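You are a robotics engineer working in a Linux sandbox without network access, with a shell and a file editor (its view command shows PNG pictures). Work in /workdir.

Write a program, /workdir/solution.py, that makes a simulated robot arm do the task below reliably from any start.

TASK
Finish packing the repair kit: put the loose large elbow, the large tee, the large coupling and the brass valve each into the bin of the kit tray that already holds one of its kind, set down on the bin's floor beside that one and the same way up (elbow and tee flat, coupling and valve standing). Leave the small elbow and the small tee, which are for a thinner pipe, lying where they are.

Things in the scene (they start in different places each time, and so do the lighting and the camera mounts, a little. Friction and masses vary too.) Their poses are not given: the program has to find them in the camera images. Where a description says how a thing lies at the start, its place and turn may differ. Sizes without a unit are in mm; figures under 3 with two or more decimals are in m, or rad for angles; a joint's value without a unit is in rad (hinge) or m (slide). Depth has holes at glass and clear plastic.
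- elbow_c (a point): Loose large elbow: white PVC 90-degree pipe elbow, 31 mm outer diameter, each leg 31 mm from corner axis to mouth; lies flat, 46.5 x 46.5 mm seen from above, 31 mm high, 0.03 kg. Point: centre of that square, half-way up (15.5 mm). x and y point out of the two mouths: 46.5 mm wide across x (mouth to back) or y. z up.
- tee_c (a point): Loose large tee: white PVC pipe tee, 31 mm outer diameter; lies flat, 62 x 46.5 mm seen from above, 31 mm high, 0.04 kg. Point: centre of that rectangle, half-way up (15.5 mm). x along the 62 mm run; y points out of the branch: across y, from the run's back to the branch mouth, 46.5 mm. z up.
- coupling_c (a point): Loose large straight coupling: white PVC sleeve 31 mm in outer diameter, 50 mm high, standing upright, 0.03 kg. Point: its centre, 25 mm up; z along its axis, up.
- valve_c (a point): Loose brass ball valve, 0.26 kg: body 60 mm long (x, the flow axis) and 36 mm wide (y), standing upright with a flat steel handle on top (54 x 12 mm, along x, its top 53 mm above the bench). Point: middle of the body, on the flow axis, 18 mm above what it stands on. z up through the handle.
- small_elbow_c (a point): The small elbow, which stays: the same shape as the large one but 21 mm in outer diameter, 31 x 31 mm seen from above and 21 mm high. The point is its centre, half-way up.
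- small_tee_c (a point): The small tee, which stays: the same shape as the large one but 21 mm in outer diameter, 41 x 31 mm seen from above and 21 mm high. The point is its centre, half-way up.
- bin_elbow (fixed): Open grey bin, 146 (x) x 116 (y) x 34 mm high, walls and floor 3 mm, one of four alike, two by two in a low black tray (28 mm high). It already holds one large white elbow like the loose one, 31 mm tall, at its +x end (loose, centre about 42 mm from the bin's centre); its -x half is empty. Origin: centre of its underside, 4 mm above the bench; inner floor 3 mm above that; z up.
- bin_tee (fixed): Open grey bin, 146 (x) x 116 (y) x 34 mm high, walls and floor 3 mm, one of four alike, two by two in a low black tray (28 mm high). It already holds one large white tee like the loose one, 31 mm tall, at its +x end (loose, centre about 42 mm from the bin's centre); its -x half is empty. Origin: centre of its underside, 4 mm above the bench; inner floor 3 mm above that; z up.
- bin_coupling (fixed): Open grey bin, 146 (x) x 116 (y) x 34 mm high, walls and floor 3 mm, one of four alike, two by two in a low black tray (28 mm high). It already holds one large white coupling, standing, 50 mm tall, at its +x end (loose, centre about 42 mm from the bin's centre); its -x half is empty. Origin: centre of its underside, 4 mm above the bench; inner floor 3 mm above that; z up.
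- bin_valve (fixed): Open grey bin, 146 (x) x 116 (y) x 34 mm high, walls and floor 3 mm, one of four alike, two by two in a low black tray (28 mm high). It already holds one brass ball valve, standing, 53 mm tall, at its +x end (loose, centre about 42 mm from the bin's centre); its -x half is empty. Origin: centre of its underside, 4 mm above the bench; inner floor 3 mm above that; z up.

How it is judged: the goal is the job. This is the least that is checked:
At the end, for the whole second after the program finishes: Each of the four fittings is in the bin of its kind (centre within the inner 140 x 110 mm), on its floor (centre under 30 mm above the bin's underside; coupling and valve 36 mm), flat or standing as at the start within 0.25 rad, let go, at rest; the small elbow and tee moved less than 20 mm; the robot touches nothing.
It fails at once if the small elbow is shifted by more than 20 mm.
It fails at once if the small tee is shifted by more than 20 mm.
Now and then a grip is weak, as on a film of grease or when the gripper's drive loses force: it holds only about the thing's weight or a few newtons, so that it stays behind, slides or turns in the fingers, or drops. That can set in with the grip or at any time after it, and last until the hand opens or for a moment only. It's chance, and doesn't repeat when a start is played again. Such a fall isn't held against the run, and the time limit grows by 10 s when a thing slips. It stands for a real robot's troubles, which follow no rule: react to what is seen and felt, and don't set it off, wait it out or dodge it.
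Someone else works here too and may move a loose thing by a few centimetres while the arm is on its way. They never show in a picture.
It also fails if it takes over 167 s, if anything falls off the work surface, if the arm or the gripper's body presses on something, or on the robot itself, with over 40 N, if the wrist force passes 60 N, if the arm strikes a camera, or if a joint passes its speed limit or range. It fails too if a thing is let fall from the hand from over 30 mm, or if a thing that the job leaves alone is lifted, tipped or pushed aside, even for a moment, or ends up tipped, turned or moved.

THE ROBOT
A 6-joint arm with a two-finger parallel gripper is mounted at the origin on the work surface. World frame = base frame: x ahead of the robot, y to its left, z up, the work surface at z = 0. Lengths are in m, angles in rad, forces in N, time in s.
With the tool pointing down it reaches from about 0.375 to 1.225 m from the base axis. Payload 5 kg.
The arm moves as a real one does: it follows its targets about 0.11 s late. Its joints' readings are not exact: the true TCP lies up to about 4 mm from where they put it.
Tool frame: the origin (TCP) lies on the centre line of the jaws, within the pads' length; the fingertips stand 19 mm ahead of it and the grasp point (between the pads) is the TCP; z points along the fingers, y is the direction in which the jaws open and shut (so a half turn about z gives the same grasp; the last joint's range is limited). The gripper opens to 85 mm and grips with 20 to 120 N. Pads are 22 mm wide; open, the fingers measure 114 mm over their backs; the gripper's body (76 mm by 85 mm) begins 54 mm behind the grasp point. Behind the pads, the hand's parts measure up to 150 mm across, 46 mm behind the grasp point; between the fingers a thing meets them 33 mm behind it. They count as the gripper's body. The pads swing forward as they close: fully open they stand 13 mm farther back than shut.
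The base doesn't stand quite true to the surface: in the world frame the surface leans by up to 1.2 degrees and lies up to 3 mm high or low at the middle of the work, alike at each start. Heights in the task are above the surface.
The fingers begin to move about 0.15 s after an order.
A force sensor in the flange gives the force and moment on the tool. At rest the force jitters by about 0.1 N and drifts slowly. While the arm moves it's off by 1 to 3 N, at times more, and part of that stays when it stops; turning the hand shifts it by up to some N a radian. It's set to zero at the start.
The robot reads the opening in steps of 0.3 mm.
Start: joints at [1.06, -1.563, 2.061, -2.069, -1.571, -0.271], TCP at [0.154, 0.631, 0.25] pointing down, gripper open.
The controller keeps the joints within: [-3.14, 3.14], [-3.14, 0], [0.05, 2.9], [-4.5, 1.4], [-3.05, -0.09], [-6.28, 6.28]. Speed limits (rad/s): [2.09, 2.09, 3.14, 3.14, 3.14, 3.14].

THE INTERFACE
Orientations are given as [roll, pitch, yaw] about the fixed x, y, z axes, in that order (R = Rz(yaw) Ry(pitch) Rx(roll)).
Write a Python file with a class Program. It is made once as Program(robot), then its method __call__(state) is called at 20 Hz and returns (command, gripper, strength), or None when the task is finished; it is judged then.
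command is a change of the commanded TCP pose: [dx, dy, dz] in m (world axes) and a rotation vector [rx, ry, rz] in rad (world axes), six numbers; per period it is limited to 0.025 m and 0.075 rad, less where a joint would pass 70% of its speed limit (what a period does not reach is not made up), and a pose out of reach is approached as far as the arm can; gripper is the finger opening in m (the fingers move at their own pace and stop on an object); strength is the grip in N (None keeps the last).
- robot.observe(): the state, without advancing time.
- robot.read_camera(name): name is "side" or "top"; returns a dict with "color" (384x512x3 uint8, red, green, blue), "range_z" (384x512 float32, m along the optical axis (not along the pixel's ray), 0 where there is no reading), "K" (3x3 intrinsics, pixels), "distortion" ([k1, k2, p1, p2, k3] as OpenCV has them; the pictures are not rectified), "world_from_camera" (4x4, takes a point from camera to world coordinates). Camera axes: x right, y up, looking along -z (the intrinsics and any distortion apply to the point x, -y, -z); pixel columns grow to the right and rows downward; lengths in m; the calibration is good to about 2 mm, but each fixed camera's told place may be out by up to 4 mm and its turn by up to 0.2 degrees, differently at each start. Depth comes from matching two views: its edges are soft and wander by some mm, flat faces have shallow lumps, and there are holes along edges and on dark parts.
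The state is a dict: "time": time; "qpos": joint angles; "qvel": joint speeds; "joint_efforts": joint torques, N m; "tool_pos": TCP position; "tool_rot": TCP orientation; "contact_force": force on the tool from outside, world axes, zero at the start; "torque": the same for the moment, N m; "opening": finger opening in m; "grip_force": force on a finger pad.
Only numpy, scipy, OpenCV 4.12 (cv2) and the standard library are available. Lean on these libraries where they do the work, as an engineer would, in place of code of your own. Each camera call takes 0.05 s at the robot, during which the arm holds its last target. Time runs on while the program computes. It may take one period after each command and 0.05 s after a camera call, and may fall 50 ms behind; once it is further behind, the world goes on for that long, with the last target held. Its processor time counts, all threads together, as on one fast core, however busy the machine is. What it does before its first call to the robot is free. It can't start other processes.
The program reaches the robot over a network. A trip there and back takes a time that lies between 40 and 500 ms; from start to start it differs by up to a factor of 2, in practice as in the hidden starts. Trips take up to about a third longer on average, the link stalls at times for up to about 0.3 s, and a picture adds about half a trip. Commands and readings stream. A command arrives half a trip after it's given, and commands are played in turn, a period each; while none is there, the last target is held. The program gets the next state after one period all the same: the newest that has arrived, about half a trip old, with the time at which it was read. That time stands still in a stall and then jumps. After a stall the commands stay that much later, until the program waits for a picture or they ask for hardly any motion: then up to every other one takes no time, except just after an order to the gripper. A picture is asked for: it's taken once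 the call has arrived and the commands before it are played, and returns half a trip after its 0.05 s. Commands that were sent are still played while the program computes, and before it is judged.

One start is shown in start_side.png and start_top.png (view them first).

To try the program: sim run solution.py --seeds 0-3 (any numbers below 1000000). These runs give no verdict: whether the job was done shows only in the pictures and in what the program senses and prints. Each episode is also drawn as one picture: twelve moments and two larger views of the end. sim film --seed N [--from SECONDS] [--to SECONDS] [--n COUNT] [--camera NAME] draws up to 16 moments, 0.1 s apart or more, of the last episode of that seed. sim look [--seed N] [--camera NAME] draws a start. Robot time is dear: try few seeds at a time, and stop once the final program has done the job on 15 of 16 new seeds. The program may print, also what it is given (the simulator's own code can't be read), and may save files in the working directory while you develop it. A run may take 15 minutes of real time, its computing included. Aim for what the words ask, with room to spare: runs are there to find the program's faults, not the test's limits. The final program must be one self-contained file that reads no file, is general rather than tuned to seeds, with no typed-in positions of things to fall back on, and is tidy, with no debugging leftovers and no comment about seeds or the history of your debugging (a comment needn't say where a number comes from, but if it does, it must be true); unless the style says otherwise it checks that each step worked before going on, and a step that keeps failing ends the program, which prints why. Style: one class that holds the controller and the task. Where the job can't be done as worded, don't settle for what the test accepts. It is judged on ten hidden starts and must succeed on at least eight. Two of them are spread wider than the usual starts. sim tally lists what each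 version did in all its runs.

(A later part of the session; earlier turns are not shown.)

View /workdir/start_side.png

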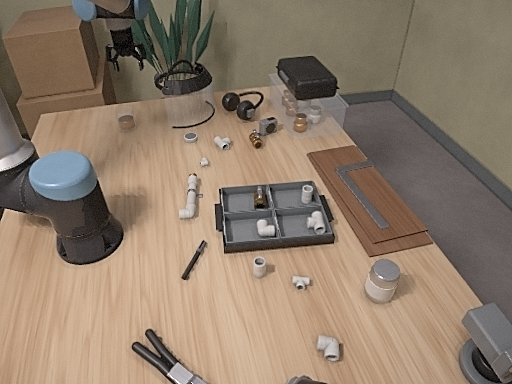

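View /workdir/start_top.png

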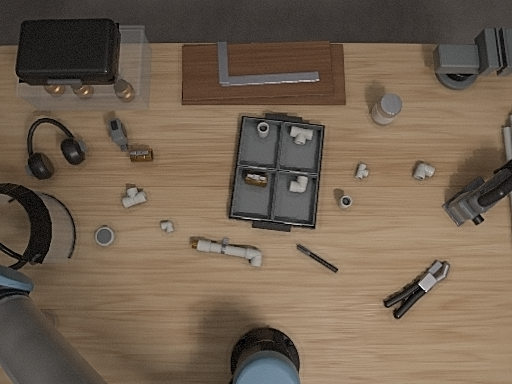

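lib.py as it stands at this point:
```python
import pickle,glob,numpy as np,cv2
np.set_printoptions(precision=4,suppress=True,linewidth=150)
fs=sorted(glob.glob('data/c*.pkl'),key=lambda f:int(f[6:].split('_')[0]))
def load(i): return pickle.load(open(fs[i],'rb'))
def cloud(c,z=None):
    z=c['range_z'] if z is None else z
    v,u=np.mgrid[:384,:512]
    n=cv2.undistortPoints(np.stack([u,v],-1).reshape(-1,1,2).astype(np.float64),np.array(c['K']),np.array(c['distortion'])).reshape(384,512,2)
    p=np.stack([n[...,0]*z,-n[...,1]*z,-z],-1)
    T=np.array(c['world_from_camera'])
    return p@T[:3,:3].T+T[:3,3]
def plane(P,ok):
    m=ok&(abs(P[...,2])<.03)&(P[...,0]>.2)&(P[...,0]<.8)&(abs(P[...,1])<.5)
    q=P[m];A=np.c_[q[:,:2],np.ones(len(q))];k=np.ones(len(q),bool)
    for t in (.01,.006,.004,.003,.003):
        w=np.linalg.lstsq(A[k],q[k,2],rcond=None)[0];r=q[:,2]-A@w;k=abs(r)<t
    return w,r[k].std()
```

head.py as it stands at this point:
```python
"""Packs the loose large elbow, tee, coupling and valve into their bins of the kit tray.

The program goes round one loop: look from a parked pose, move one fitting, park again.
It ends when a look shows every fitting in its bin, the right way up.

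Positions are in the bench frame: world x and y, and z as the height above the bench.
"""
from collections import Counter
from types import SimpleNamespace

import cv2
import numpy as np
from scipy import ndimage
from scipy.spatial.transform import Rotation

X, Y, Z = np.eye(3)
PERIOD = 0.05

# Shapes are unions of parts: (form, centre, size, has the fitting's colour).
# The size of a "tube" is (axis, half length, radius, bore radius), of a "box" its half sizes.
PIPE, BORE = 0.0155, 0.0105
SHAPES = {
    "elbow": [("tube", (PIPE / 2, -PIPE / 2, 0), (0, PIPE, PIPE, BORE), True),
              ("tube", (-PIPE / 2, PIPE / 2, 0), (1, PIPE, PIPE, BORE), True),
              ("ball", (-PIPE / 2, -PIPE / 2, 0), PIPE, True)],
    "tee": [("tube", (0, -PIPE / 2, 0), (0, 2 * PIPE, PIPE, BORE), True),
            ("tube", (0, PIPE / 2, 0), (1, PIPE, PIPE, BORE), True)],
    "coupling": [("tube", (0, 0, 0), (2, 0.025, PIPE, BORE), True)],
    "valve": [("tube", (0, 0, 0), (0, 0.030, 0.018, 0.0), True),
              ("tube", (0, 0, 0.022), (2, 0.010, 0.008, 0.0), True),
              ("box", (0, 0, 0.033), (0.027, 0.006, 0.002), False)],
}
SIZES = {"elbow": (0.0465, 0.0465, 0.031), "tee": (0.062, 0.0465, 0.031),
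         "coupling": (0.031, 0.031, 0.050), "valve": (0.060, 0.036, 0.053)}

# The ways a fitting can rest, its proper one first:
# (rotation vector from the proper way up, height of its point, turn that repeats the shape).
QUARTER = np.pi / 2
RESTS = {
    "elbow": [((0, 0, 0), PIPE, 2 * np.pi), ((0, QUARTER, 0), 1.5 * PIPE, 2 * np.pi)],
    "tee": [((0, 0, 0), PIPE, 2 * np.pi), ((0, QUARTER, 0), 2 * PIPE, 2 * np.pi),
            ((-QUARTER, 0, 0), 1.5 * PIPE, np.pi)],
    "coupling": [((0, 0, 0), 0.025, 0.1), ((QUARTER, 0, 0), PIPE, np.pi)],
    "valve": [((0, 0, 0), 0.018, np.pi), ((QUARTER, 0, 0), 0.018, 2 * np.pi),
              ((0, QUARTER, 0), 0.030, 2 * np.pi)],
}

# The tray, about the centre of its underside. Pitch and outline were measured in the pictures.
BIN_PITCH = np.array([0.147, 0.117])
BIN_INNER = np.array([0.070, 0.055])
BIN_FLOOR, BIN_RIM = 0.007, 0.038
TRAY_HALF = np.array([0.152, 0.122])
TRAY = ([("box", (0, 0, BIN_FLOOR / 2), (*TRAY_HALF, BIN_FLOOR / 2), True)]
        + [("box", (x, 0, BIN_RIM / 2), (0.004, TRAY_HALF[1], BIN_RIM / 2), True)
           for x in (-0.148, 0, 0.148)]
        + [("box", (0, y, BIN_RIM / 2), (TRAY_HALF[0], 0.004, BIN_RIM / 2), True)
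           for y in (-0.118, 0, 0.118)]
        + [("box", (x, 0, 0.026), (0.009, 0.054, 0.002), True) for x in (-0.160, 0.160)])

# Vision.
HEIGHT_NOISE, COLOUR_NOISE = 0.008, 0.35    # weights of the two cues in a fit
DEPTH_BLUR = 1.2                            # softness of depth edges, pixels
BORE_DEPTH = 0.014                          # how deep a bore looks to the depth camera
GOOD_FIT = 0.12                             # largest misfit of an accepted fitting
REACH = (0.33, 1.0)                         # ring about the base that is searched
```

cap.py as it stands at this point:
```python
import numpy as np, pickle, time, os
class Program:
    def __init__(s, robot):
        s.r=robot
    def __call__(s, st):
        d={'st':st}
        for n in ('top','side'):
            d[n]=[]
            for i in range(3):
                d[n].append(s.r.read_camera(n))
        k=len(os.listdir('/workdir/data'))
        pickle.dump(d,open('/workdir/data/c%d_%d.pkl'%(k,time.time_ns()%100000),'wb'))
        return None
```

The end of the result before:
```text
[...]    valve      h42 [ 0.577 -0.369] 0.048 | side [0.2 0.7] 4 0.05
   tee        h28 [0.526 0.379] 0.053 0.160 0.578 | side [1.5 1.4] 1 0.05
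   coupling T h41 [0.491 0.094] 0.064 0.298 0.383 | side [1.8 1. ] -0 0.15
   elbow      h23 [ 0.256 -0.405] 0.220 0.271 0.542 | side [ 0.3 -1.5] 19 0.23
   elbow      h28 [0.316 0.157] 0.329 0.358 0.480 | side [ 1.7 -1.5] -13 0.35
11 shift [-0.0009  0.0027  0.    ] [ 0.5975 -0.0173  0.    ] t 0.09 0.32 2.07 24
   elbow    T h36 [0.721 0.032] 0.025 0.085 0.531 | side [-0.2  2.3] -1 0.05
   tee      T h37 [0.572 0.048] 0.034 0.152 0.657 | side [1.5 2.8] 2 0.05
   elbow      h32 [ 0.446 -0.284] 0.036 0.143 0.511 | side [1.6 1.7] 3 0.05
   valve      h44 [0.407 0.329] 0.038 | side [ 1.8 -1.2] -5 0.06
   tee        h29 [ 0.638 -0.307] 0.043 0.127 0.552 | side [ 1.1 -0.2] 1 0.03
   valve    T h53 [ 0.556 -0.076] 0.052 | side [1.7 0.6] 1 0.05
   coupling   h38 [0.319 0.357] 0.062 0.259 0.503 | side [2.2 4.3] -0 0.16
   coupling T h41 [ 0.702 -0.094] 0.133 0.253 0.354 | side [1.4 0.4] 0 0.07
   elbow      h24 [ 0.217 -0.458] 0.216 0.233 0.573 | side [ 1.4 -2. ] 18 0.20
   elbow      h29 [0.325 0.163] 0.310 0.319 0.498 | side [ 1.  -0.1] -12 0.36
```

```bash
cd /workdir; python3 - <<'E'
s=open('head.py').read()
s=s.replace("GOOD_FIT = 0.12 ","SURE_FIT = 0.06                             # misfit below which no other pose is tried\nGOOD_FIT = 0.20 ")
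s+='''SIDE_CAMERA_SHARE = 0.7                     # its weight in the estimate of the bench's height

# Planning. A tool pose is (x, y, z, yaw, tilt): pointing down, then tilted about the jaw axis.
CELL, MAP_CORNER, MAP_SHAPE = 0.002, np.array([-0.3, -0.9]), (750, 900)
MAX_OPENING = 0.085
TIP_GAP = 0.008                             # fingertips above the floor in a grasp
AMPLE = 0.012                               # clearance beyond which more is no better
NEAREST = 0.39                              # the wrist stays this far from the base axis
PARK_RADIUS = 0.48
MAX_TILT = 0.85

# Motion.
TRAVEL_SPEED, CARRY_SPEED, TURN_SPEED = 0.45, 0.25, 1.2     # peak m/s and rad/s
ACCELERATION = 1.2
TOUCH_SPEED = 0.003
GRIP = {"elbow": 25, "tee": 25, "coupling": 25, "valve": 35}
MAX_TRIES = 6
'''
open('head.py','w').write(s)
E
cat > task.py <<'E'
    """The task, its perception, its planning and the arm's controller.

    Methods that move the arm are generators that yield one command per control period.
    """

    def __init__(self, robot):
        self.robot = robot
        self.state = None
        self.stale = 0              # periods since a new state arrived
        self.cameras = {}
        self.plane = None           # the bench in world coordinates: z = plane . (x, y, 1)
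        self.tray = None
        self.bins = {}              # kind -> centre of its bin in the tray's frame
        self.residents = {}         # kind -> where the one already in the bin was seen
        self.clutter = []           # lumps known not to be large fittings
        self.pose = self.park = None
        self.opening, self.strength = MAX_OPENING, min(GRIP.values())
        self.steps = self.pack_kit()

    def __call__(self, state):
        fresh = self.state is None or state["time"] > self.state["time"]
        self.state, self.stale = state, 0 if fresh else self.stale + 1
        try:
            command = next(self.steps, None)
        except RuntimeError as error:
            self.say(f"giving up: {error}")
            return None
        return None if command is None else (command, self.opening, self.strength)

    def say(self, text):
        print(f"[{self.state['time']:5.1f} s] {text}")

    # ------------------------------------------------------------------ task

    def pack_kit(self):
        self.set_up()
        yield from self.move_to(self.park)
        tries = Counter()
        while True:
            scene = self.survey()
            loose = self.unpacked(scene)
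            plans = [plan for plan in (self.plan(scene, fitting) for fitting in loose) if plan]
            if not plans:
                seen = Counter(fitting.kind for fitting in scene.fittings)
                missing = [kind for kind in SHAPES if seen[kind] < 2]
                if not loose and not missing:
                    self.say("all four fittings are in their bins")
                    return
                tries["look"] += 1
                if tries["look"] > 3:
                    raise RuntimeError(f"not seen: {missing}; "
                                       f"no safe grasp: {[fitting.kind for fitting in loose]}")
                continue
            plan = max(plans, key=lambda p: p.score - 0.002 * tries[p.fitting.kind])
            kind = plan.fitting.kind
            tries[kind] += 1
            if tries[kind] > MAX_TRIES:
                raise RuntimeError(f"the {kind} is not packed after {MAX_TRIES} tries")
            outcome = yield from self.transfer(scene, plan)
            self.say(f"{kind}: {outcome}")
            yield from self.travel(scene.relief, self.park)
            yield from self.settle(0.02)

    def set_up(self):
        """Measures the bench and the tray, and chooses the pose from which to look."""
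        top, side = self.capture("top", 2), self.capture("side", 2)
        self.find_tray(top, side)
        self.plane = (SIDE_CAMERA_SHARE * side.camera.plane
                      + (1 - SIDE_CAMERA_SHARE) * top.camera.plane)
        self.pose = np.array([*self.tool_position(), self.state["tool_rot"][2], 0])
        self.park = self.pose.copy()
        self.park[:2] *= PARK_RADIUS / np.hypot(*self.park[:2])

    def unpacked(self, scene):
        """The fittings that still have to be moved."""
        loose = []
        for fitting in scene.fittings:
            offset = np.abs(self.in_tray(fitting.position) - self.bins[fitting.kind])
            on_floor = fitting.position[2] < BIN_FLOOR + RESTS[fitting.kind][0][1] + 0.007
            if not ((offset < BIN_INNER).all() and on_floor and self.lean(fitting) < 0.2):
                loose.append(fitting)
        return loose

    def transfer(self, scene, plan):
        """Picks a fitting up and sets it down. Returns how it went, with the hand empty and clear."""
        fitting = plan.fitting
        self.opening, self.strength = plan.pick_opening, GRIP[fitting.kind]
        hover = self.at_height(plan.pick, plan.top + 0.08)
        yield from self.travel(scene.relief, hover)
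        yield from self.settle()
        if self.has_changed(scene, fitting):
            return "it or a neighbour was moved, looking again"

        yield from self.move_to(self.at_height(plan.pick, plan.top + 0.03), 0.15)
        speed = np.interp(plan.clearance, [0.004, 0.010], [0.005, 0.03])
        if (yield from self.lower(plan.pick[2], speed, force=6)):
            yield from self.move_to(hover, 0.15)
            return "the fingers met something on the way down"
        yield from self.settle()
        yield from self.set_fingers(0)
        self.held_width = self.state["opening"]
        if abs(self.held_width - plan.width) > 0.006:
            yield from self.release(plan.pick_opening, hover[2])
            return f"gripped {self.held_width * 1000:.0f} mm instead of {plan.width * 1000:.0f}"

        hang = plan.pick[2] - plan.bottom
        above = self.at_height(plan.place, max(plan.place[2] + 0.03, hang + BIN_RIM + 0.02))
        if not (yield from self.travel(plan.relief, above, hang)) or not (yield from self.set_down(plan)):
            yield from self.move_to(self.at_height(self.pose, max(self.pose[2], hover[2])), 0.15)
            return "it slipped from the fingers"
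        yield from self.release(plan.place_opening, 0.11)
        return plan.purpose

    def set_down(self, plan):
        """Lowers the held fitting until it touches. Returns whether it was still held."""
        height = plan.place[2]
        yield from self.move_to(self.at_height(plan.place, height + 0.025), 0.12)
        yield from self.settle()
        if not self.holding():
            return False
        if not (yield from self.lower(height + 0.003, 0.02, force=5)):
            yield from self.settle()
            yield from self.lower(height - 0.003, TOUCH_SPEED, force=2)
        return True

    def release(self, opening, height):
        yield from self.set_fingers(opening)
        yield from self.move_to(self.at_height(self.pose, height), 0.15)

    def holding(self):
        return self.state["opening"] > 0.6 * self.held_width

    # ------------------------------------------------------------------ controller

    @staticmethod
    def orientation(pose):
        return Rotation.from_euler("xyz", np.stack(np.broadcast_arrays(np.pi, pose[..., 4], pose[..., 3]), -1))

    @staticmethod
    def at_height(pose, height):
        return np.array([*pose[:2], height, *pose[3:]])

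    def tool_position(self):
        position = np.asarray(self.state["tool_pos"])
        return position - (self.plane @ [*position[:2], 1]) * Z

    def step(self, pose):
        """The command that takes the commanded pose to a nearby one."""
        shift = pose[:3] - self.pose[:3]
        shift[2] += self.plane[:2] @ shift[:2]
        turn = self.orientation(pose) * self.orientation(self.pose).inv()
        self.pose = np.array(pose)
        return np.r_[shift, turn.as_rotvec()]

    def move_to(self, goal, speed=TRAVEL_SPEED, via=None, carrying=False):
        """Moves smoothly, along a line or bending towards a via point.

        When carrying, it stops and returns False if the fitting is lost.
        """
        start = self.pose.copy()
        middle = (start + goal) / 2
        if via is not None:
            middle[:2] = via
        path = self.curve(start, middle, goal, 60)
        lengths = np.linalg.norm(np.diff(path[:, :3], axis=0), axis=1)
        along = np.r_[0, np.cumsum(lengths + 1e-9)]
        duration = max(1.5 * along[-1] / speed, np.sqrt(6 * along[-1] / ACCELERATION),
                       1.5 * np.linalg.norm(goal[3:] - start[3:]) / TURN_SPEED)
        phase, pace = 0.0, 1.0
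        while phase < 1 and pace > 0:
            if carrying and (pace < 1 or not self.holding()):
                pace -= 0.2
            phase = min(phase + max(pace, 0) * PERIOD / duration, 1)
            distance = along[-1] * phase ** 2 * (3 - 2 * phase)
            yield self.step(np.array([np.interp(distance, along, column) for column in path.T]))
        return pace == 1

    @staticmethod
    def curve(start, middle, goal, count):
        s = np.linspace(0, 1, count)[:, None]
        return (1 - s) ** 2 * start + 2 * s * (1 - s) * middle[..., None, :] + s ** 2 * goal

    def travel(self, relief, goal, hang=None):
        """Goes up, across and down to a pose; hang is how far a held fitting reaches below the TCP."""
        carrying = hang is not None
        via, height = self.route(relief, goal, carrying)
        height += hang if carrying else 0.035
        if height > self.pose[2] + 0.001:
            if not (yield from self.move_to(self.at_height(self.pose, height), 0.15, carrying=carrying)):
                return False
        across = self.at_height(goal, max(goal[2], height))
        if not (yield from self.move_to(across, CARRY_SPEED if carrying else TRAVEL_SPEED, via, carrying)):
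            return False
        return across[2] == goal[2] or (yield from self.move_to(goal, 0.15, carrying=carrying))

    def settle(self, tolerance=0.001):
        """Waits for the arm to reach its commanded position."""
        deadline = self.state["time"] + 3
        while np.linalg.norm(self.tool_position() - self.pose[:3]) > tolerance:
            if self.state["time"] > deadline:
                raise RuntimeError("the arm does not reach its target")
            yield np.zeros(6)

    def lower(self, height, speed, force):
        """Goes down to a height, but stops and eases off on contact. Returns whether it touched."""
        unloaded = self.state["contact_force"][2]
        while True:
            now = self.tool_position()[2]
            if self.state["contact_force"][2] - unloaded > force:
                yield self.step(self.at_height(self.pose, min(now, self.pose[2] + 0.02)))
                return True
            if now < height + 0.0005 and self.pose[2] <= height:
                return False
            drop = speed * PERIOD if self.stale < 2 else 0
            yield self.step(self.at_height(self.pose, max(self.pose[2] - drop, min(height, self.pose[2]))))

    def set_fingers(self, opening):
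        """Orders an opening and waits until the fingers have moved and come to rest."""
        self.opening = opening
        ordered = still_since = self.state["time"]
        first = last = self.state["opening"]
        while self.state["time"] < ordered + 3:
            yield np.zeros(6)
            if abs(self.state["opening"] - last) > 0.0005:
                last, still_since = self.state["opening"], self.state["time"]
            if abs(last - first) > 0.002 and self.state["time"] > still_since + 0.2:
                return

    # ------------------------------------------------------------------ planning

    @staticmethod
    def lean(fitting):
        """Angle of a fitting from its proper way up; only the valve has a top and a bottom."""
        up = fitting.rotation[2, 2]
        return np.arccos(np.clip(up if fitting.kind == "valve" else abs(up), -1, 1))

    @staticmethod
    def tip_reach(opening):
        """How far the fingertips stand ahead of the TCP."""
        return 0.019 - 0.013 * (opening / MAX_OPENING) ** 2.7

    def hand_points(self, opening, width):
        """Points on the hand's leading faces, in the tool frame, as it closes on a width."""
        half, tips = opening / 2, self.tip_reach(width)
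        layers = [(tips, 0.011, half, half + 0.0145), (-0.015, 0.016, half, half + 0.022),
                  (-0.033, 0.020, 0, max(half + 0.030, 0.062)),
                  (-0.046, 0.020, 0, max(half + 0.033, 0.066)),
                  (-0.054, 0.038, 0, 0.043), (-0.130, 0.050, 0, 0.050)]
        return np.array([(x, side * y, z) for z, x_half, inner, outer in layers
                         for x in np.linspace(-x_half, x_half, 5)
                         for y in np.linspace(inner, outer, 4) for side in (-1, 1)])

    def surface(self, parts, position, rotation, radius):
        """Points on a shape as seen from straight above."""
        grid = np.dstack(np.mgrid[-radius:radius:CELL, -radius:radius:CELL])
        rays = np.dstack([grid, np.full(grid.shape[:2], -10)]).astype(np.float32)
        height, _ = self.cast(parts, position, rotation, position + 10 * Z, rays)
        return np.dstack([grid + position[:2], height])[height > 0]

    @staticmethod
    def cells(points):
        index = np.round((points[..., :2] - MAP_CORNER) / CELL).astype(int)
        return tuple(np.moveaxis(np.clip(index, 0, np.array(MAP_SHAPE) - 1), -1, 0))

    def relief(self, clouds):
        """A map of the greatest height in each cell."""
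        points = np.vstack(clouds).astype(np.float32)
        heights = np.zeros(MAP_SHAPE, np.float32)
        np.maximum.at(heights, self.cells(points), points[:, 2])
        return heights

    def clearance_near(self, relief, centre):
        """Returns a function: the least sideways gap between obstacles and points carried at poses."""
        level, levels, half = 0.003, 70, 110
        corner = np.array(self.cells(centre)) - half
        patch = np.pad(relief, half)[corner[0] + half:, corner[1] + half:][:2 * half, :2 * half]
        gaps = np.array([cv2.distanceTransform(np.uint8(patch <= max(k * level, BIN_FLOOR + 0.001)),
                                               cv2.DIST_L2, 3) for k in range(levels)]) * CELL

        def clearance(poses, points):
            world = points @ self.orientation(poses).as_matrix().transpose(0, 2, 1) + poses[:, None, :3]
            i, j = (np.clip(index - c, 0, 2 * half - 1) for index, c in zip(self.cells(world), corner))
            k = np.clip((world[..., 2] - 0.003) // level, 0, levels - 1).astype(int)
            return gaps[k, i, j].min(axis=1)

        return clearance

    def within_reach(self, poses):
        wrist = poses[:, :3] - 0.28 * self.orientation(poses).apply(Z)
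        return np.hypot(wrist[:, 0], wrist[:, 1]) > NEAREST - 0.03 * (poses[:, 4] == 0)

    def grasps(self, fitting):
        """Yields (yaw of the tool, width gripped, tilt about the jaw axis that rights the fitting)."""
        up = fitting.rotation[:, 2]
        if fitting.kind != "valve" and up[2] < 0:
            up = -up
        toppled = self.lean(fitting) > 0.5
        if fitting.kind != "coupling":
            jaws = list(zip(fitting.rotation.T[:2], SIZES[fitting.kind]))
        elif toppled:
            jaws = [(np.cross(up, Z) / np.hypot(*up[:2]), 2 * PIPE)]
        else:
            jaws = [(self.turn(yaw)[:, 0], 2 * PIPE) for yaw in np.arange(0, np.pi, np.pi / 12)]
        neutral = (self.park[3] - np.arctan2(self.park[1], self.park[0])
                   + np.arctan2(fitting.position[1], fitting.position[0]))
        flattest = min(abs(axis[2]) for axis, _ in jaws)
        for axis, width in jaws:
            if abs(axis[2]) < flattest + 0.2:
                yaw = np.arctan2(axis[1], axis[0]) - QUARTER
                yaw -= np.pi * np.round((yaw - neutral) / np.pi)
                yield yaw, width, -np.arctan2(up @ self.turn(yaw)[:, 0], up[2]) * toppled

    def plan(self, scene, fitting):
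        """The pick and place with the most room around the hand, or None if there is none.

        An upright fitting goes to its bin. A toppled one is stood up on a free part of the bench,
        or first only taken there if the hand has no room to tilt where it lies.
        """
        others = [other.points for other in scene.fittings if other is not fitting]
        relief = self.relief([scene.obstacles, *others])
        clearance = self.clearance_near(relief, fitting.position)
        top = fitting.points[:, 2].max()
        floor = self.floor_under(fitting.position)
        rest_height = RESTS[fitting.kind][0][1]
        bottom = max(floor, fitting.position[2] - RESTS[fitting.kind][fitting.rest][1])
        picks = []
        for yaw, width, righting in self.grasps(fitting):
            for tilt in {0, np.clip(-righting / 2, -MAX_TILT, MAX_TILT)}:
                tips = self.tip_reach(width) * np.cos(tilt) + 0.011 * abs(np.sin(tilt))
                pose = np.array([*fitting.position[:2], max(bottom + tips + TIP_GAP, top - 0.026), yaw, tilt])
                if not self.within_reach(pose[None])[0]:
                    continue
                for opening in np.arange(width + 0.008, min(width + 0.032, MAX_OPENING), 0.003):
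                    room = min((opening - width) / 2, clearance(pose[None], self.hand_points(opening, width))[0])
                    score = min(room, AMPLE) + 0.1 * room - 0.2 * (width - min(SIZES[fitting.kind][:2]))
                    picks.append((score + 0.008 * (tilt != 0), room, opening, width, righting, pose))
        picks = [pick for pick in picks if pick[1] >= 0.002]
        if not picks:
            return None
        score, room, opening, width, righting, pick = max(picks, key=lambda p: p[0])

        release = min(width + 0.012, MAX_OPENING)
        plan = SimpleNamespace(fitting=fitting, relief=relief, top=top, bottom=bottom, width=width,
                               pick=pick, pick_opening=opening, place_opening=release,
                               clearance=room, score=score)
        if not righting:
            footprint = np.c_[fitting.points[::3, :2], np.full(len(fitting.points[::3]), bottom + 0.006)]
            load = self.orientation(pick).inv().apply(footprint - pick[:3])
            plan.place = self.place_in_bin(plan, np.vstack([self.hand_points(release, width), load]))
            plan.purpose = "set down in its bin"
        elif pick[4]:
            tilt = np.clip(pick[4] + righting, -MAX_TILT, MAX_TILT)
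            grip = self.turn(pick[3]).T @ (pick[:3] - fitting.position)
            height = rest_height + Rotation.from_rotvec((tilt - pick[4]) * Y).apply(grip)[2]
            tips = self.tip_reach(width) * np.cos(tilt) + 0.011 * abs(np.sin(tilt))
            plan.place = self.place_on_bench(plan, max(height, tips + 0.005), tilt)
            plan.purpose = "stood up on the bench"
        else:
            plan.place = self.place_on_bench(plan, pick[2] - bottom, 0)
            plan.purpose = "taken to a free part of the bench"
        return None if plan.place is None else plan

    def place_in_bin(self, plan, points):
        """The pose in the empty half of the bin with the most room for the hand and its load."""
        centre = self.bins[plan.fitting.kind]
        side = np.sign(centre[0] - self.residents[plan.fitting.kind][0])
        options = np.mgrid[0.014:0.042:0.003, -0.012:0.013:0.006, -QUARTER:QUARTER:np.pi / 12].reshape(3, -1).T
        local = np.c_[centre + options[:, :2] * [side, 1], np.zeros(len(options))]
        yaws = np.arctan2(self.tray.rotation[1, 0], self.tray.rotation[0, 0]) + options[:, 2]
        yaws -= np.pi * np.round((yaws - plan.pick[3]) / np.pi)
        poses = np.c_[self.tray.position + local @ self.tray.rotation.T, yaws, np.zeros(len(yaws))]
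        poses[:, 2] = plan.pick[2] - plan.bottom + BIN_FLOOR
        room = self.clearance_near(plan.relief, poses[:, :3].mean(axis=0))(poses, points)
        off_centre = np.hypot(options[:, 0] - 0.027, options[:, 1])
        best = np.argmax(np.minimum(room, 0.02) - 0.1 * off_centre - 0.004 * np.abs(options[:, 2]))
        return poses[best] if room[best] >= 0.003 else None

    def place_on_bench(self, plan, height, tilt):
        """A pose on the nearest roomy part of the bench, with the jaws in line with the base."""
        room = cv2.distanceTransform(np.uint8(plan.relief == 0), cv2.DIST_L2, 3)[::4, ::4] * CELL
        places = np.moveaxis(np.indices(room.shape), 0, -1) * 4 * CELL + MAP_CORNER
        radius, bearing = np.linalg.norm(places, axis=2), np.arctan2(places[..., 1], places[..., 0])
        usable = (radius > NEAREST + 0.04) & (radius < 0.75) & (np.abs(bearing) < 0.9) & (room > 0.05)
        places, bearing, room = places[usable], bearing[usable], room[usable]
        merit = np.minimum(room, 0.09) - 0.1 * np.linalg.norm(places - plan.pick[:2], axis=1)
        hand = self.hand_points(plan.place_opening, plan.width)
        for index in np.argsort(-merit)[:200:20]:
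            yaws = bearing[index] + QUARTER + np.array([0, 0.4, -0.4])
            yaws -= np.pi * np.round((yaws - plan.pick[3]) / np.pi)
            poses = np.array([[*places[index], height, yaw, tilt] for yaw in yaws])
            good = self.within_reach(poses) & (self.clearance_near(plan.relief, places[index])(poses, hand) > AMPLE)
            if good.any():
                return poses[np.argmax(good)]
        return None

    def route(self, relief, goal, carrying):
        """Returns a via point and the height that clears everything on the way to a goal.

        A load is kept low and, where that is cheap, away from things it could fall on.
        """
        def spread(radius):
            size = 2 * round(radius / CELL / 4) + 1
            return cv2.dilate(coarse, cv2.getStructuringElement(cv2.MORPH_ELLIPSE, (size, size)))

        coarse = cv2.dilate(relief, np.ones((5, 5)))[::4, ::4]
        below = spread(0.045)
        needed = np.maximum(below, spread(0.09) - 0.025) + (0.02 if carrying else 0.03)
        start, goal = self.pose[:2], goal[:2]
        vias = (start + goal) / 2 + np.mgrid[-0.4:0.41:0.05, -0.3:0.31:0.05].reshape(2, -1).T
        paths = self.curve(start, vias, goal, 40)
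        index = tuple(i // 4 for i in self.cells(paths))
        lengths = np.linalg.norm(np.diff(paths, axis=1), axis=2)
        heights = needed[index].max(axis=1)
        exposed = (lengths * (below[index][:, 1:] > BIN_FLOOR + 0.001)).sum(axis=1)
        limit = min(NEAREST + 0.02, np.hypot(*start), np.hypot(*goal))
        too_near = np.maximum(limit - np.linalg.norm(paths, axis=2).min(axis=1), 0)
        bend = np.linalg.norm(vias - (start + goal) / 2, axis=1)
        best = np.argmin(lengths.sum(axis=1) + 0.2 * bend + 3 * heights + 2 * carrying * exposed + 100 * too_near)
        return vias[best], float(heights[best])

    # ------------------------------------------------------------------ scene

    def survey(self):
        """Looks from the parked pose: finds the large fittings and maps everything else."""
        side, top = self.capture("side", 2), self.capture("top", 3)
        lumps = [(lump, kinds) for cue, kinds in ((top.white, ("elbow", "tee", "coupling")), (top.brass, ("valve",)))
                 for lump in self.find_lumps(top, cue)
                 if all(np.linalg.norm(lump - known) > 0.015 for known in self.clutter)]
        fittings, counts = [], Counter()
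        for fit in sorted((fit for lump, kinds in lumps for fit in self.explain(top, lump, kinds)),
                          key=lambda fit: fit.misfit):
            group, most = (fit.kind, 2) if self.bins else ((fit.kind, self.floor_under(fit.position)), 1)
            apart = all(np.linalg.norm(fit.position - other.position) > 0.028 for other in fittings)
            if fit.misfit < GOOD_FIT and apart and counts[group] < most:
                counts[group] += 1
                fit.points = self.surface(SHAPES[fit.kind], fit.position, fit.rotation, 0.05)
                fittings.append(fit)
        if not self.bins:
            self.assign_bins(fittings)
            self.clutter = [lump for lump, _ in lumps if len(fittings) == 2 * len(SHAPES) and all(
                np.linalg.norm(lump[:2] - fit.position[:2]) > 0.045 for fit in fittings)]
        obstacles = self.find_obstacles(top, fittings)
        return SimpleNamespace(side=side, fittings=fittings, obstacles=obstacles,
                               relief=self.relief([obstacles, *(fit.points for fit in fittings)]))

    def explain(self, view, lump, kinds):
        """Fits to a lump; toppled and leaning poses are tried once something may have fallen."""
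        fits = [self.match(view, kind, 0, lump) for kind in kinds]
        if self.bins and min(fit.misfit for fit in fits) > SURE_FIT:
            pass
        return fits

    def assign_bins(self, fittings):
        """Names each bin after the fitting that it holds."""
        for fitting in fittings:
            if self.floor_under(fitting.position):
                self.residents[fitting.kind] = self.in_tray(fitting.position)
                self.bins[fitting.kind] = np.sign(self.residents[fitting.kind]) * BIN_PITCH / 2
        if len({tuple(centre) for centre in self.bins.values()}) < len(SHAPES):
            raise RuntimeError("the four bins cannot be told apart")

    def find_obstacles(self, view, fittings):
        """Points on all that stands on the bench, apart from the given fittings and the arm."""
        camera = view.camera
        height = cv2.medianBlur(view.height, 3)
        known = np.zeros(height.shape, np.uint8)
        for fitting in fittings:
            window = self.window(camera, fitting.position, 0.05)
            known[window] |= self.cast(SHAPES[fitting.kind], fitting.position, fitting.rotation,
                                       camera.origin, camera.rays[window])[0] > 0
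        known = ndimage.binary_dilation(known, iterations=4) & (height < 0.075)
        arm = cv2.dilate(np.uint8(height > 0.28), np.ones((13, 13))) > 0
        ground = cv2.dilate(camera.ground, np.ones((7, 7)))
        solid = view.valid & (height > ground + 0.007) & ~known & ~arm
        points = camera.origin + camera.rays[solid] * (
            (height[solid] - camera.origin[2]) / camera.rays[solid][:, 2])[:, None]
        glass = cv2.morphologyEx(np.uint8(~view.valid), cv2.MORPH_OPEN, np.ones((7, 7))) > 0
        rays = camera.rays[glass & ~arm]
        return np.vstack([points, self.surface(TRAY, self.tray.position, self.tray.rotation, 0.21),
                          camera.origin + rays * (GLASS_HEIGHT - camera.origin[2]) / rays[:, 2:]])

    def has_changed(self, scene, fitting):
        """Whether the side camera, looking under the hand, sees a change around the fitting."""
        before, after = scene.side, self.capture("side", 2)
        window = self.window(after.camera, fitting.position, 0.09)
        tall = np.maximum(before.height[window], after.height[window]) > 0.07
        usable = before.valid[window] & after.valid[window] & ~ndimage.binary_dilation(tall, iterations=4)
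        change = cv2.GaussianBlur((after.height[window] - before.height[window]) * usable, (0, 0), 2)
        window = self.window(after.camera, fitting.position, 0.055)
        old, new = (self.refine(SHAPES[fitting.kind], fitting.position, fitting.rotation, view,
                                view.brass if fitting.kind == "valve" else view.white, window)
                    for view in (before, after))
        self.dbg = (np.abs(change).max(), np.linalg.norm(new[0] - old[0]), old[2], new[2])
        return np.abs(change).max() > 0.014 or np.linalg.norm(new[0] - old[0]) > 0.007

E
sed -i 's/^SIDE_CAMERA_SHARE/GLASS_HEIGHT = 0.12                         # taken for clear things, which have no depth\nSIDE_CAMERA_SHARE/' head.py
cat > dbg.py <<'E'

import pickle, time as _t
_P = Program
class Program(_P):
    def __init__(s, r):
        s.log=[]; s.shots=[]; s.tag=_t.time_ns()%10**8
        outer=s
        class R:
            def read_camera(_, n):
                c=r.read_camera(n); outer.shots.append((outer.state['time'],n,c)); return c
        super().__init__(R())
    def __call__(s, st):
        try: o=super().__call__(st)
        except Exception:
            import traceback; print(traceback.format_exc()); o=None
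        s.log.append((st['time'],*st['tool_pos'],*st['contact_force'],st['opening'],st['grip_force'],*s.pose,s.opening))
        if o is None:
            pickle.dump((s.log,s.shots),open('/workdir/logs/%d.pkl'%s.tag,'wb')); print('log',s.tag)
        return o
    def survey(s):
        sc=super().survey()
        s.say('see '+' '.join('%s%s:%.2f'%(f.kind[0],'' if s.lean(f)<.01 else '(%.2f)'%s.lean(f),f.misfit) for f in sc.fittings))
        p=getattr(s,'last',None)
        if p:
            f=min([f for f in sc.fittings if f.kind==p.fitting.kind],key=lambda f:np.linalg.norm(f.position[:2]-p.place[:2]),default=None)
            if f: s.say('  off target %s'%((f.position-p.place[:3])@s.turn(p.place[3])*1000)[:2].round(1))
        return sc
    def transfer(s,sc,p):
        s.last=p
        s.say('%s pick %s open %.0f room %.1f place %s'%(p.fitting.kind,p.pick.round(3),p.pick_opening*1e3,p.clearance*1e3,p.place.round(3)))
        return (yield from super().transfer(sc,p))
    def has_changed(s,*a):
        r=super().has_changed(*a); s.say('  change %s'%np.round(s.dbg,4)); return r
    def lower(s,h,speed,force):
        r=yield from super().lower(h,speed,force)
        if r or speed==TOUCH_SPEED: s.say('  lower v%.3f touch %s %.1f mm above limit, open %.1f grip %.0f'%(speed,r,(s.pose[2]-h)*1e3,s.state['opening']*1e3,s.state['grip_force']))
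        return r
E
mkdir -p logs; cat > build.sh <<'E'
(cat head.py; echo; echo; echo "class Program:"; cat task.py vision.py) > solution.py; cat solution.py dbg.py > dev.py
E
sh build.sh; cat > off.py <<'E'
from lib import *
import time,solution
cv2.setNumThreads(1)
class R:
    def __init__(s,d): s.d=d;s.i=0
    def read_camera(s,n): s.i+=1;return s.d[n][s.i%3]
for i in range(12):
    d=load(i);p=solution.Program(R(d));p.state=d['st'];p.set_up();p.pose=p.park.copy();t=time.process_time();sc=p.survey();t1=time.process_time();sc=p.survey();t2=time.process_time()
    print(i,len(sc.fittings))
    for f in p.unpacked(sc):
        q=p.plan(sc,f)
        print('  ',f.kind,q and (q.pick,round(q.pick_opening*1e3),round(q.clearance*1e3,1),q.place,p.route(sc.relief,q.pick,False)[1]))
    print('  t',t1-t,t2-t1,time.process_time()-t2)
E
OMP_NUM_THREADS=1 OPENBLAS_NUM_THREADS=1 python3 off.py
```

```text
0 8
   elbow (array([ 0.4849,  0.2738,  0.0244, -0.653 ,  0.    ]), 76, np.float64(14.5), array([0.4299, 0.0548, 0.0314, 0.173 , 0.    ]), 0.06100018694996834)
   tee (array([0.3632, 0.3429, 0.0244, 0.7064, 0.    ]), 76, np.float64(14.5), array([0.5777, 0.0807, 0.0314, 0.173 , 0.    ]), 0.06100018694996834)
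   valve (array([ 0.6282, -0.3334,  0.027 , -0.6892,  0.    ]), 83, np.float32(10.1), array([ 0.5978, -0.0346,  0.034 ,  0.173 ,  0.    ]), 0.10052228718996048)
   coupling (array([ 0.2799, -0.3178,  0.0261,  0.2618,  0.    ]), 60, np.float64(14.5), array([ 0.453 , -0.0599,  0.0331,  0.173 ,  0.    ]), 0.07999997586011887)
  t 1.812919653 0.7872569070000002 0.3914820309999998
1 8
   tee (array([ 0.4069, -0.2157,  0.0244, -1.1351,  0.    ]), 76, np.float64(14.5), array([ 0.6168, -0.0822,  0.0314, -0.1919,  0.    ]), 0.125)
   elbow (array([0.5248, 0.2464, 0.0244, 0.6109, 0.    ]), 76, np.float64(14.5), array([ 0.6361,  0.0332,  0.0314, -0.1919,  0.    ]), 0.125)
   valve (array([ 0.4685,  0.3404,  0.027 , -0.8128,  0.    ]), 68, np.float64(16.0), array([ 0.4948,  0.0607,  0.034 , -0.1919,  0.    ]), 0.125)
   coupling (array([ 0.3516, -0.2912,  0.0261, -1.5708,  0.    ]), 60, np.float64(14.5), array([ 0.4636, -0.0525,  0.0331, -0.1919,  0.    ]), 0.125)
  t 1.984770105 0.7826641990000001 0.36409450999999926
2 8
   elbow (array([ 0.4498, -0.3702,  0.0244, -0.8053,  0.    ]), 76, np.float64(14.5), array([ 0.4022, -0.0252,  0.0314, -0.1718,  0.    ]), 0.06800034642219543)
   tee (array([ 0.4876, -0.2043,  0.0244, -1.588 ,  0.    ]), 76, np.float64(14.5), array([ 0.564 ,  0.0655,  0.0314, -0.1718,  0.    ]), 0.06990592926740646)
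   valve (array([ 0.6322, -0.2226,  0.027 , -0.6515,  0.    ]), 68, np.float64(16.0), array([ 0.4222,  0.0901,  0.034 , -0.1718,  0.    ]), 0.09843993932008743)
   coupling (array([0.4917, 0.3088, 0.0261, 1.5708, 0.    ]), 60, np.float64(14.5), array([ 0.544 , -0.0498,  0.0331,  2.9698,  0.    ]), 0.07999997586011887)
  t 2.1182542810000005 0.664690834 0.43210712399999984
3 8
   tee (array([0.3314, 0.3619, 0.0244, 0.0169, 0.    ]), 70, np.float32(10.4), array([ 0.5027,  0.0717,  0.0314, -0.1703,  0.    ]), 0.06100018694996834)
   valve (array([0.5854, 0.3384, 0.027 , 1.6154, 0.    ]), 68, np.float64(16.0), array([ 0.6337, -0.0695,  0.034 ,  2.9713,  0.    ]), 0.08299984782934189)
   elbow (array([ 0.531 , -0.4739,  0.0244, -0.653 ,  0.    ]), 76, np.float64(14.5), array([ 0.4858, -0.0441,  0.0314, -0.1703,  0.    ]), 0.06800034642219543)
   coupling (array([ 0.3322, -0.3047,  0.0261, -1.5708,  0.    ]), 60, np.float64(14.5), array([ 0.6505,  0.0463,  0.0331, -0.1703,  0.    ]), 0.07999997586011887)
  t 1.3877717880000002 0.674531871000001 0.34747298599999965
4 8
   elbow (array([0.4681, 0.2488, 0.0244, 1.2778, 0.    ]), 76, np.float64(14.5), array([ 0.6297, -0.0451,  0.0314, -0.0912,  0.    ]), 0.060999590903520584)
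   tee (array([ 0.4237, -0.3187,  0.0244, -1.6468,  0.    ]), 76, np.float64(14.5), array([ 0.4833, -0.0317,  0.0314, -0.0912,  0.    ]), 0.08299984782934189)
   valve (array([ 0.4663, -0.165 ,  0.027 ,  0.3354,  0.    ]), 65, np.float64(14.5), array([ 0.6433,  0.0711,  0.034 , -0.0912,  0.    ]), 0.08299984782934189)
   coupling (array([0.4491, 0.4313, 0.0261, 1.5708, 0.    ]), 60, np.float64(14.5), array([0.494 , 0.0848, 0.0331, 3.0504, 0.    ]), 0.07999997586011887)
  t 2.0290532899999985 0.7400945050000018 0.365559459
5 8
   elbow (array([ 0.4458,  0.2334,  0.0244, -0.8247,  0.    ]), 76, np.float64(14.5), array([0.5593, 0.037 , 0.0314, 0.0397, 0.    ]), 0.06100018694996834)
   valve (array([ 0.3204, -0.2868,  0.027 , -1.8584,  0.    ]), 68, np.float64(16.0), array([ 0.423 , -0.0855,  0.034 , -3.1019,  0.    ]), 0.08299984782934189)
   tee (array([ 0.538 ,  0.3747,  0.0215, -0.5317,  0.    ]), 82, np.float64(10.0), array([0.4244, 0.0317, 0.0285, 0.8251, 0.    ]), 0.06313598901033401)
   coupling (array([0.5298, 0.4624, 0.0261, 1.5708, 0.    ]), 60, np.float64(14.5), array([ 0.5669, -0.0798,  0.0331,  0.0397,  0.    ]), 0.08315552026033401)
  t 1.6004077939999988 0.727856420000002 0.3861365630000009
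6 8
   tee (array([ 0.4125, -0.245 ,  0.0244, -1.8801,  0.    ]), 76, np.float64(14.5), array([ 0.4138,  0.0317,  0.0314, -3.0308,  0.    ]), 0.06800034642219543)
   elbow (array([ 0.5088, -0.2983,  0.0244, -1.6188,  0.    ]), 76, np.float64(14.5), array([ 0.5599,  0.048 ,  0.0314, -3.0308,  0.    ]), 0.08999984711408615)
   valve (array([ 0.4356,  0.1954,  0.027 , -1.0433,  0.    ]), 68, np.float64(16.0), array([ 0.4297, -0.0843,  0.034 ,  0.1108,  0.    ]), 0.08299984782934189)
   coupling (array([0.4575, 0.3261, 0.0261, 1.5708, 0.    ]), 60, np.float64(14.5), array([ 0.5728, -0.0683,  0.0331,  0.1108,  0.    ]), 0.07999997586011887)
  t 1.9067203369999994 0.8127374459999999 0.4173145800000029
7 8
   tee (array([ 0.5988, -0.2196,  0.0244,  1.1662,  0.    ]), 76, np.float64(14.5), array([ 0.5528, -0.058 ,  0.0314, -0.0406,  0.    ]), 0.125)
   elbow (array([ 0.4391,  0.2557,  0.0244, -0.9925,  0.    ]), 76, np.float64(14.5), array([ 0.394 , -0.0516,  0.0314, -0.0406,  0.    ]), 0.125)
   valve (array([ 0.3768, -0.2798,  0.027 ,  0.7189,  0.    ]), 68, np.float64(16.0), array([ 0.4137,  0.0647,  0.034 , -0.0406,  0.    ]), 0.125)
   coupling (array([0.5277, 0.3859, 0.0261, 1.5708, 0.    ]), 60, np.float64(14.5), array([0.5606, 0.0588, 0.0331, 3.101 , 0.    ]), 0.125)
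  t 1.8930866510000008 0.7518007509999975 0.3776257560000005
8 8
   tee (array([0.5891, 0.2819, 0.0244, 1.7247, 0.    ]), 76, np.float64(14.5), array([0.6344, 0.0749, 0.0314, 2.5169, 0.    ]), 0.06476116925477982)
   elbow (array([0.477 , 0.2192, 0.0244, 1.8014, 0.    ]), 76, np.float64(14.5), array([0.4852, 0.0901, 0.0314, 3.0405, 0.    ]), 0.06100018694996834)
   valve (array([ 0.488 ,  0.3645,  0.027 , -0.2721,  0.    ]), 68, np.float64(16.0), array([ 0.4734, -0.0263,  0.034 , -0.1011,  0.    ]), 0.08299984782934189)
   coupling (array([ 0.437 , -0.1702,  0.0261, -1.5708,  0.    ]), 60, np.float64(14.5), array([ 0.6166, -0.0409,  0.0331, -0.1011,  0.    ]), 0.07999997586011887)
  t 1.6052813629999996 0.8241712129999996 0.4210412380000008
9 8
   valve (array([ 0.3888,  0.2788,  0.027 , -0.2013,  0.    ]), 68, np.float64(16.0), array([0.4896, 0.035 , 0.034 , 0.1118, 0.    ]), 0.08299984782934189)
   elbow (array([ 0.5473, -0.2545,  0.0244, -0.0067,  0.    ]), 76, np.float64(14.5), array([ 0.6487, -0.0649,  0.0314,  0.1118,  0.    ]), 0.07999997586011887)
   tee (array([0.6378, 0.1735, 0.0215, 1.581 , 0.    ]), 82, np.float64(10.0), array([ 0.5086, -0.0806,  0.0285,  0.8972,  0.    ]), 0.06100018694996834)
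   coupling (array([ 0.4946, -0.2181,  0.0261, -1.0472,  0.    ]), 60, np.float64(14.5), array([0.6357, 0.0514, 0.0331, 0.1118, 0.    ]), 0.08299984782934189)
  t 1.6958858879999994 0.7333021970000004 0.357689962000002
10 8
   elbow (array([0.4141, 0.3063, 0.0244, 0.1974, 0.    ]), 76, np.float64(14.5), array([ 0.5689,  0.0823,  0.0314, -0.1873,  0.    ]), 0.060999590903520584)
   coupling (array([ 0.2915, -0.3268,  0.0261, -0.    ,  0.    ]), 60, np.float64(14.5), array([ 0.4304,  0.1086,  0.0331, -0.1873,  0.    ]), 0.07999997586011887)
   valve (array([ 0.5767, -0.3683,  0.027 , -0.6242,  0.    ]), 68, np.float64(16.0), array([ 0.5501, -0.0332,  0.034 , -0.1873,  0.    ]), 0.08699997514486313)
   tee (array([ 0.5259,  0.3796,  0.0244, -0.359 ,  0.    ]), 76, np.float64(14.5), array([ 0.4027, -0.0053,  0.0314, -0.1873,  0.    ]), 0.06100018694996834)
  t 1.668791927000001 0.7553723890000015 0.3800232840000035
11 8
   elbow (array([ 0.4463, -0.2845,  0.0244, -0.1046,  0.    ]), 76, np.float64(14.5), array([ 0.6527,  0.0338,  0.0314, -0.1434,  0.    ]), 0.07999997586011887)
   valve (array([0.407 , 0.329 , 0.027 , 1.0944, 0.    ]), 68, np.float64(16.0), array([ 0.4905, -0.061 ,  0.034 , -0.1434,  0.    ]), 0.08299984782934189)
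   tee (array([ 0.6384, -0.3068,  0.0215, -0.2482,  0.    ]), 82, np.float64(10.0), array([ 0.5072,  0.0548,  0.0285, -0.1434,  0.    ]), 0.10168660432100296)
   coupling (array([0.3188, 0.3573, 0.0261, 1.5708, 0.    ]), 60, np.float64(14.5), array([ 0.636 , -0.082 ,  0.0331,  2.9982,  0.    ]), 0.07999997586011887)
  t 2.008479968000003 0.7907998459999988 0.39403724900000014
```

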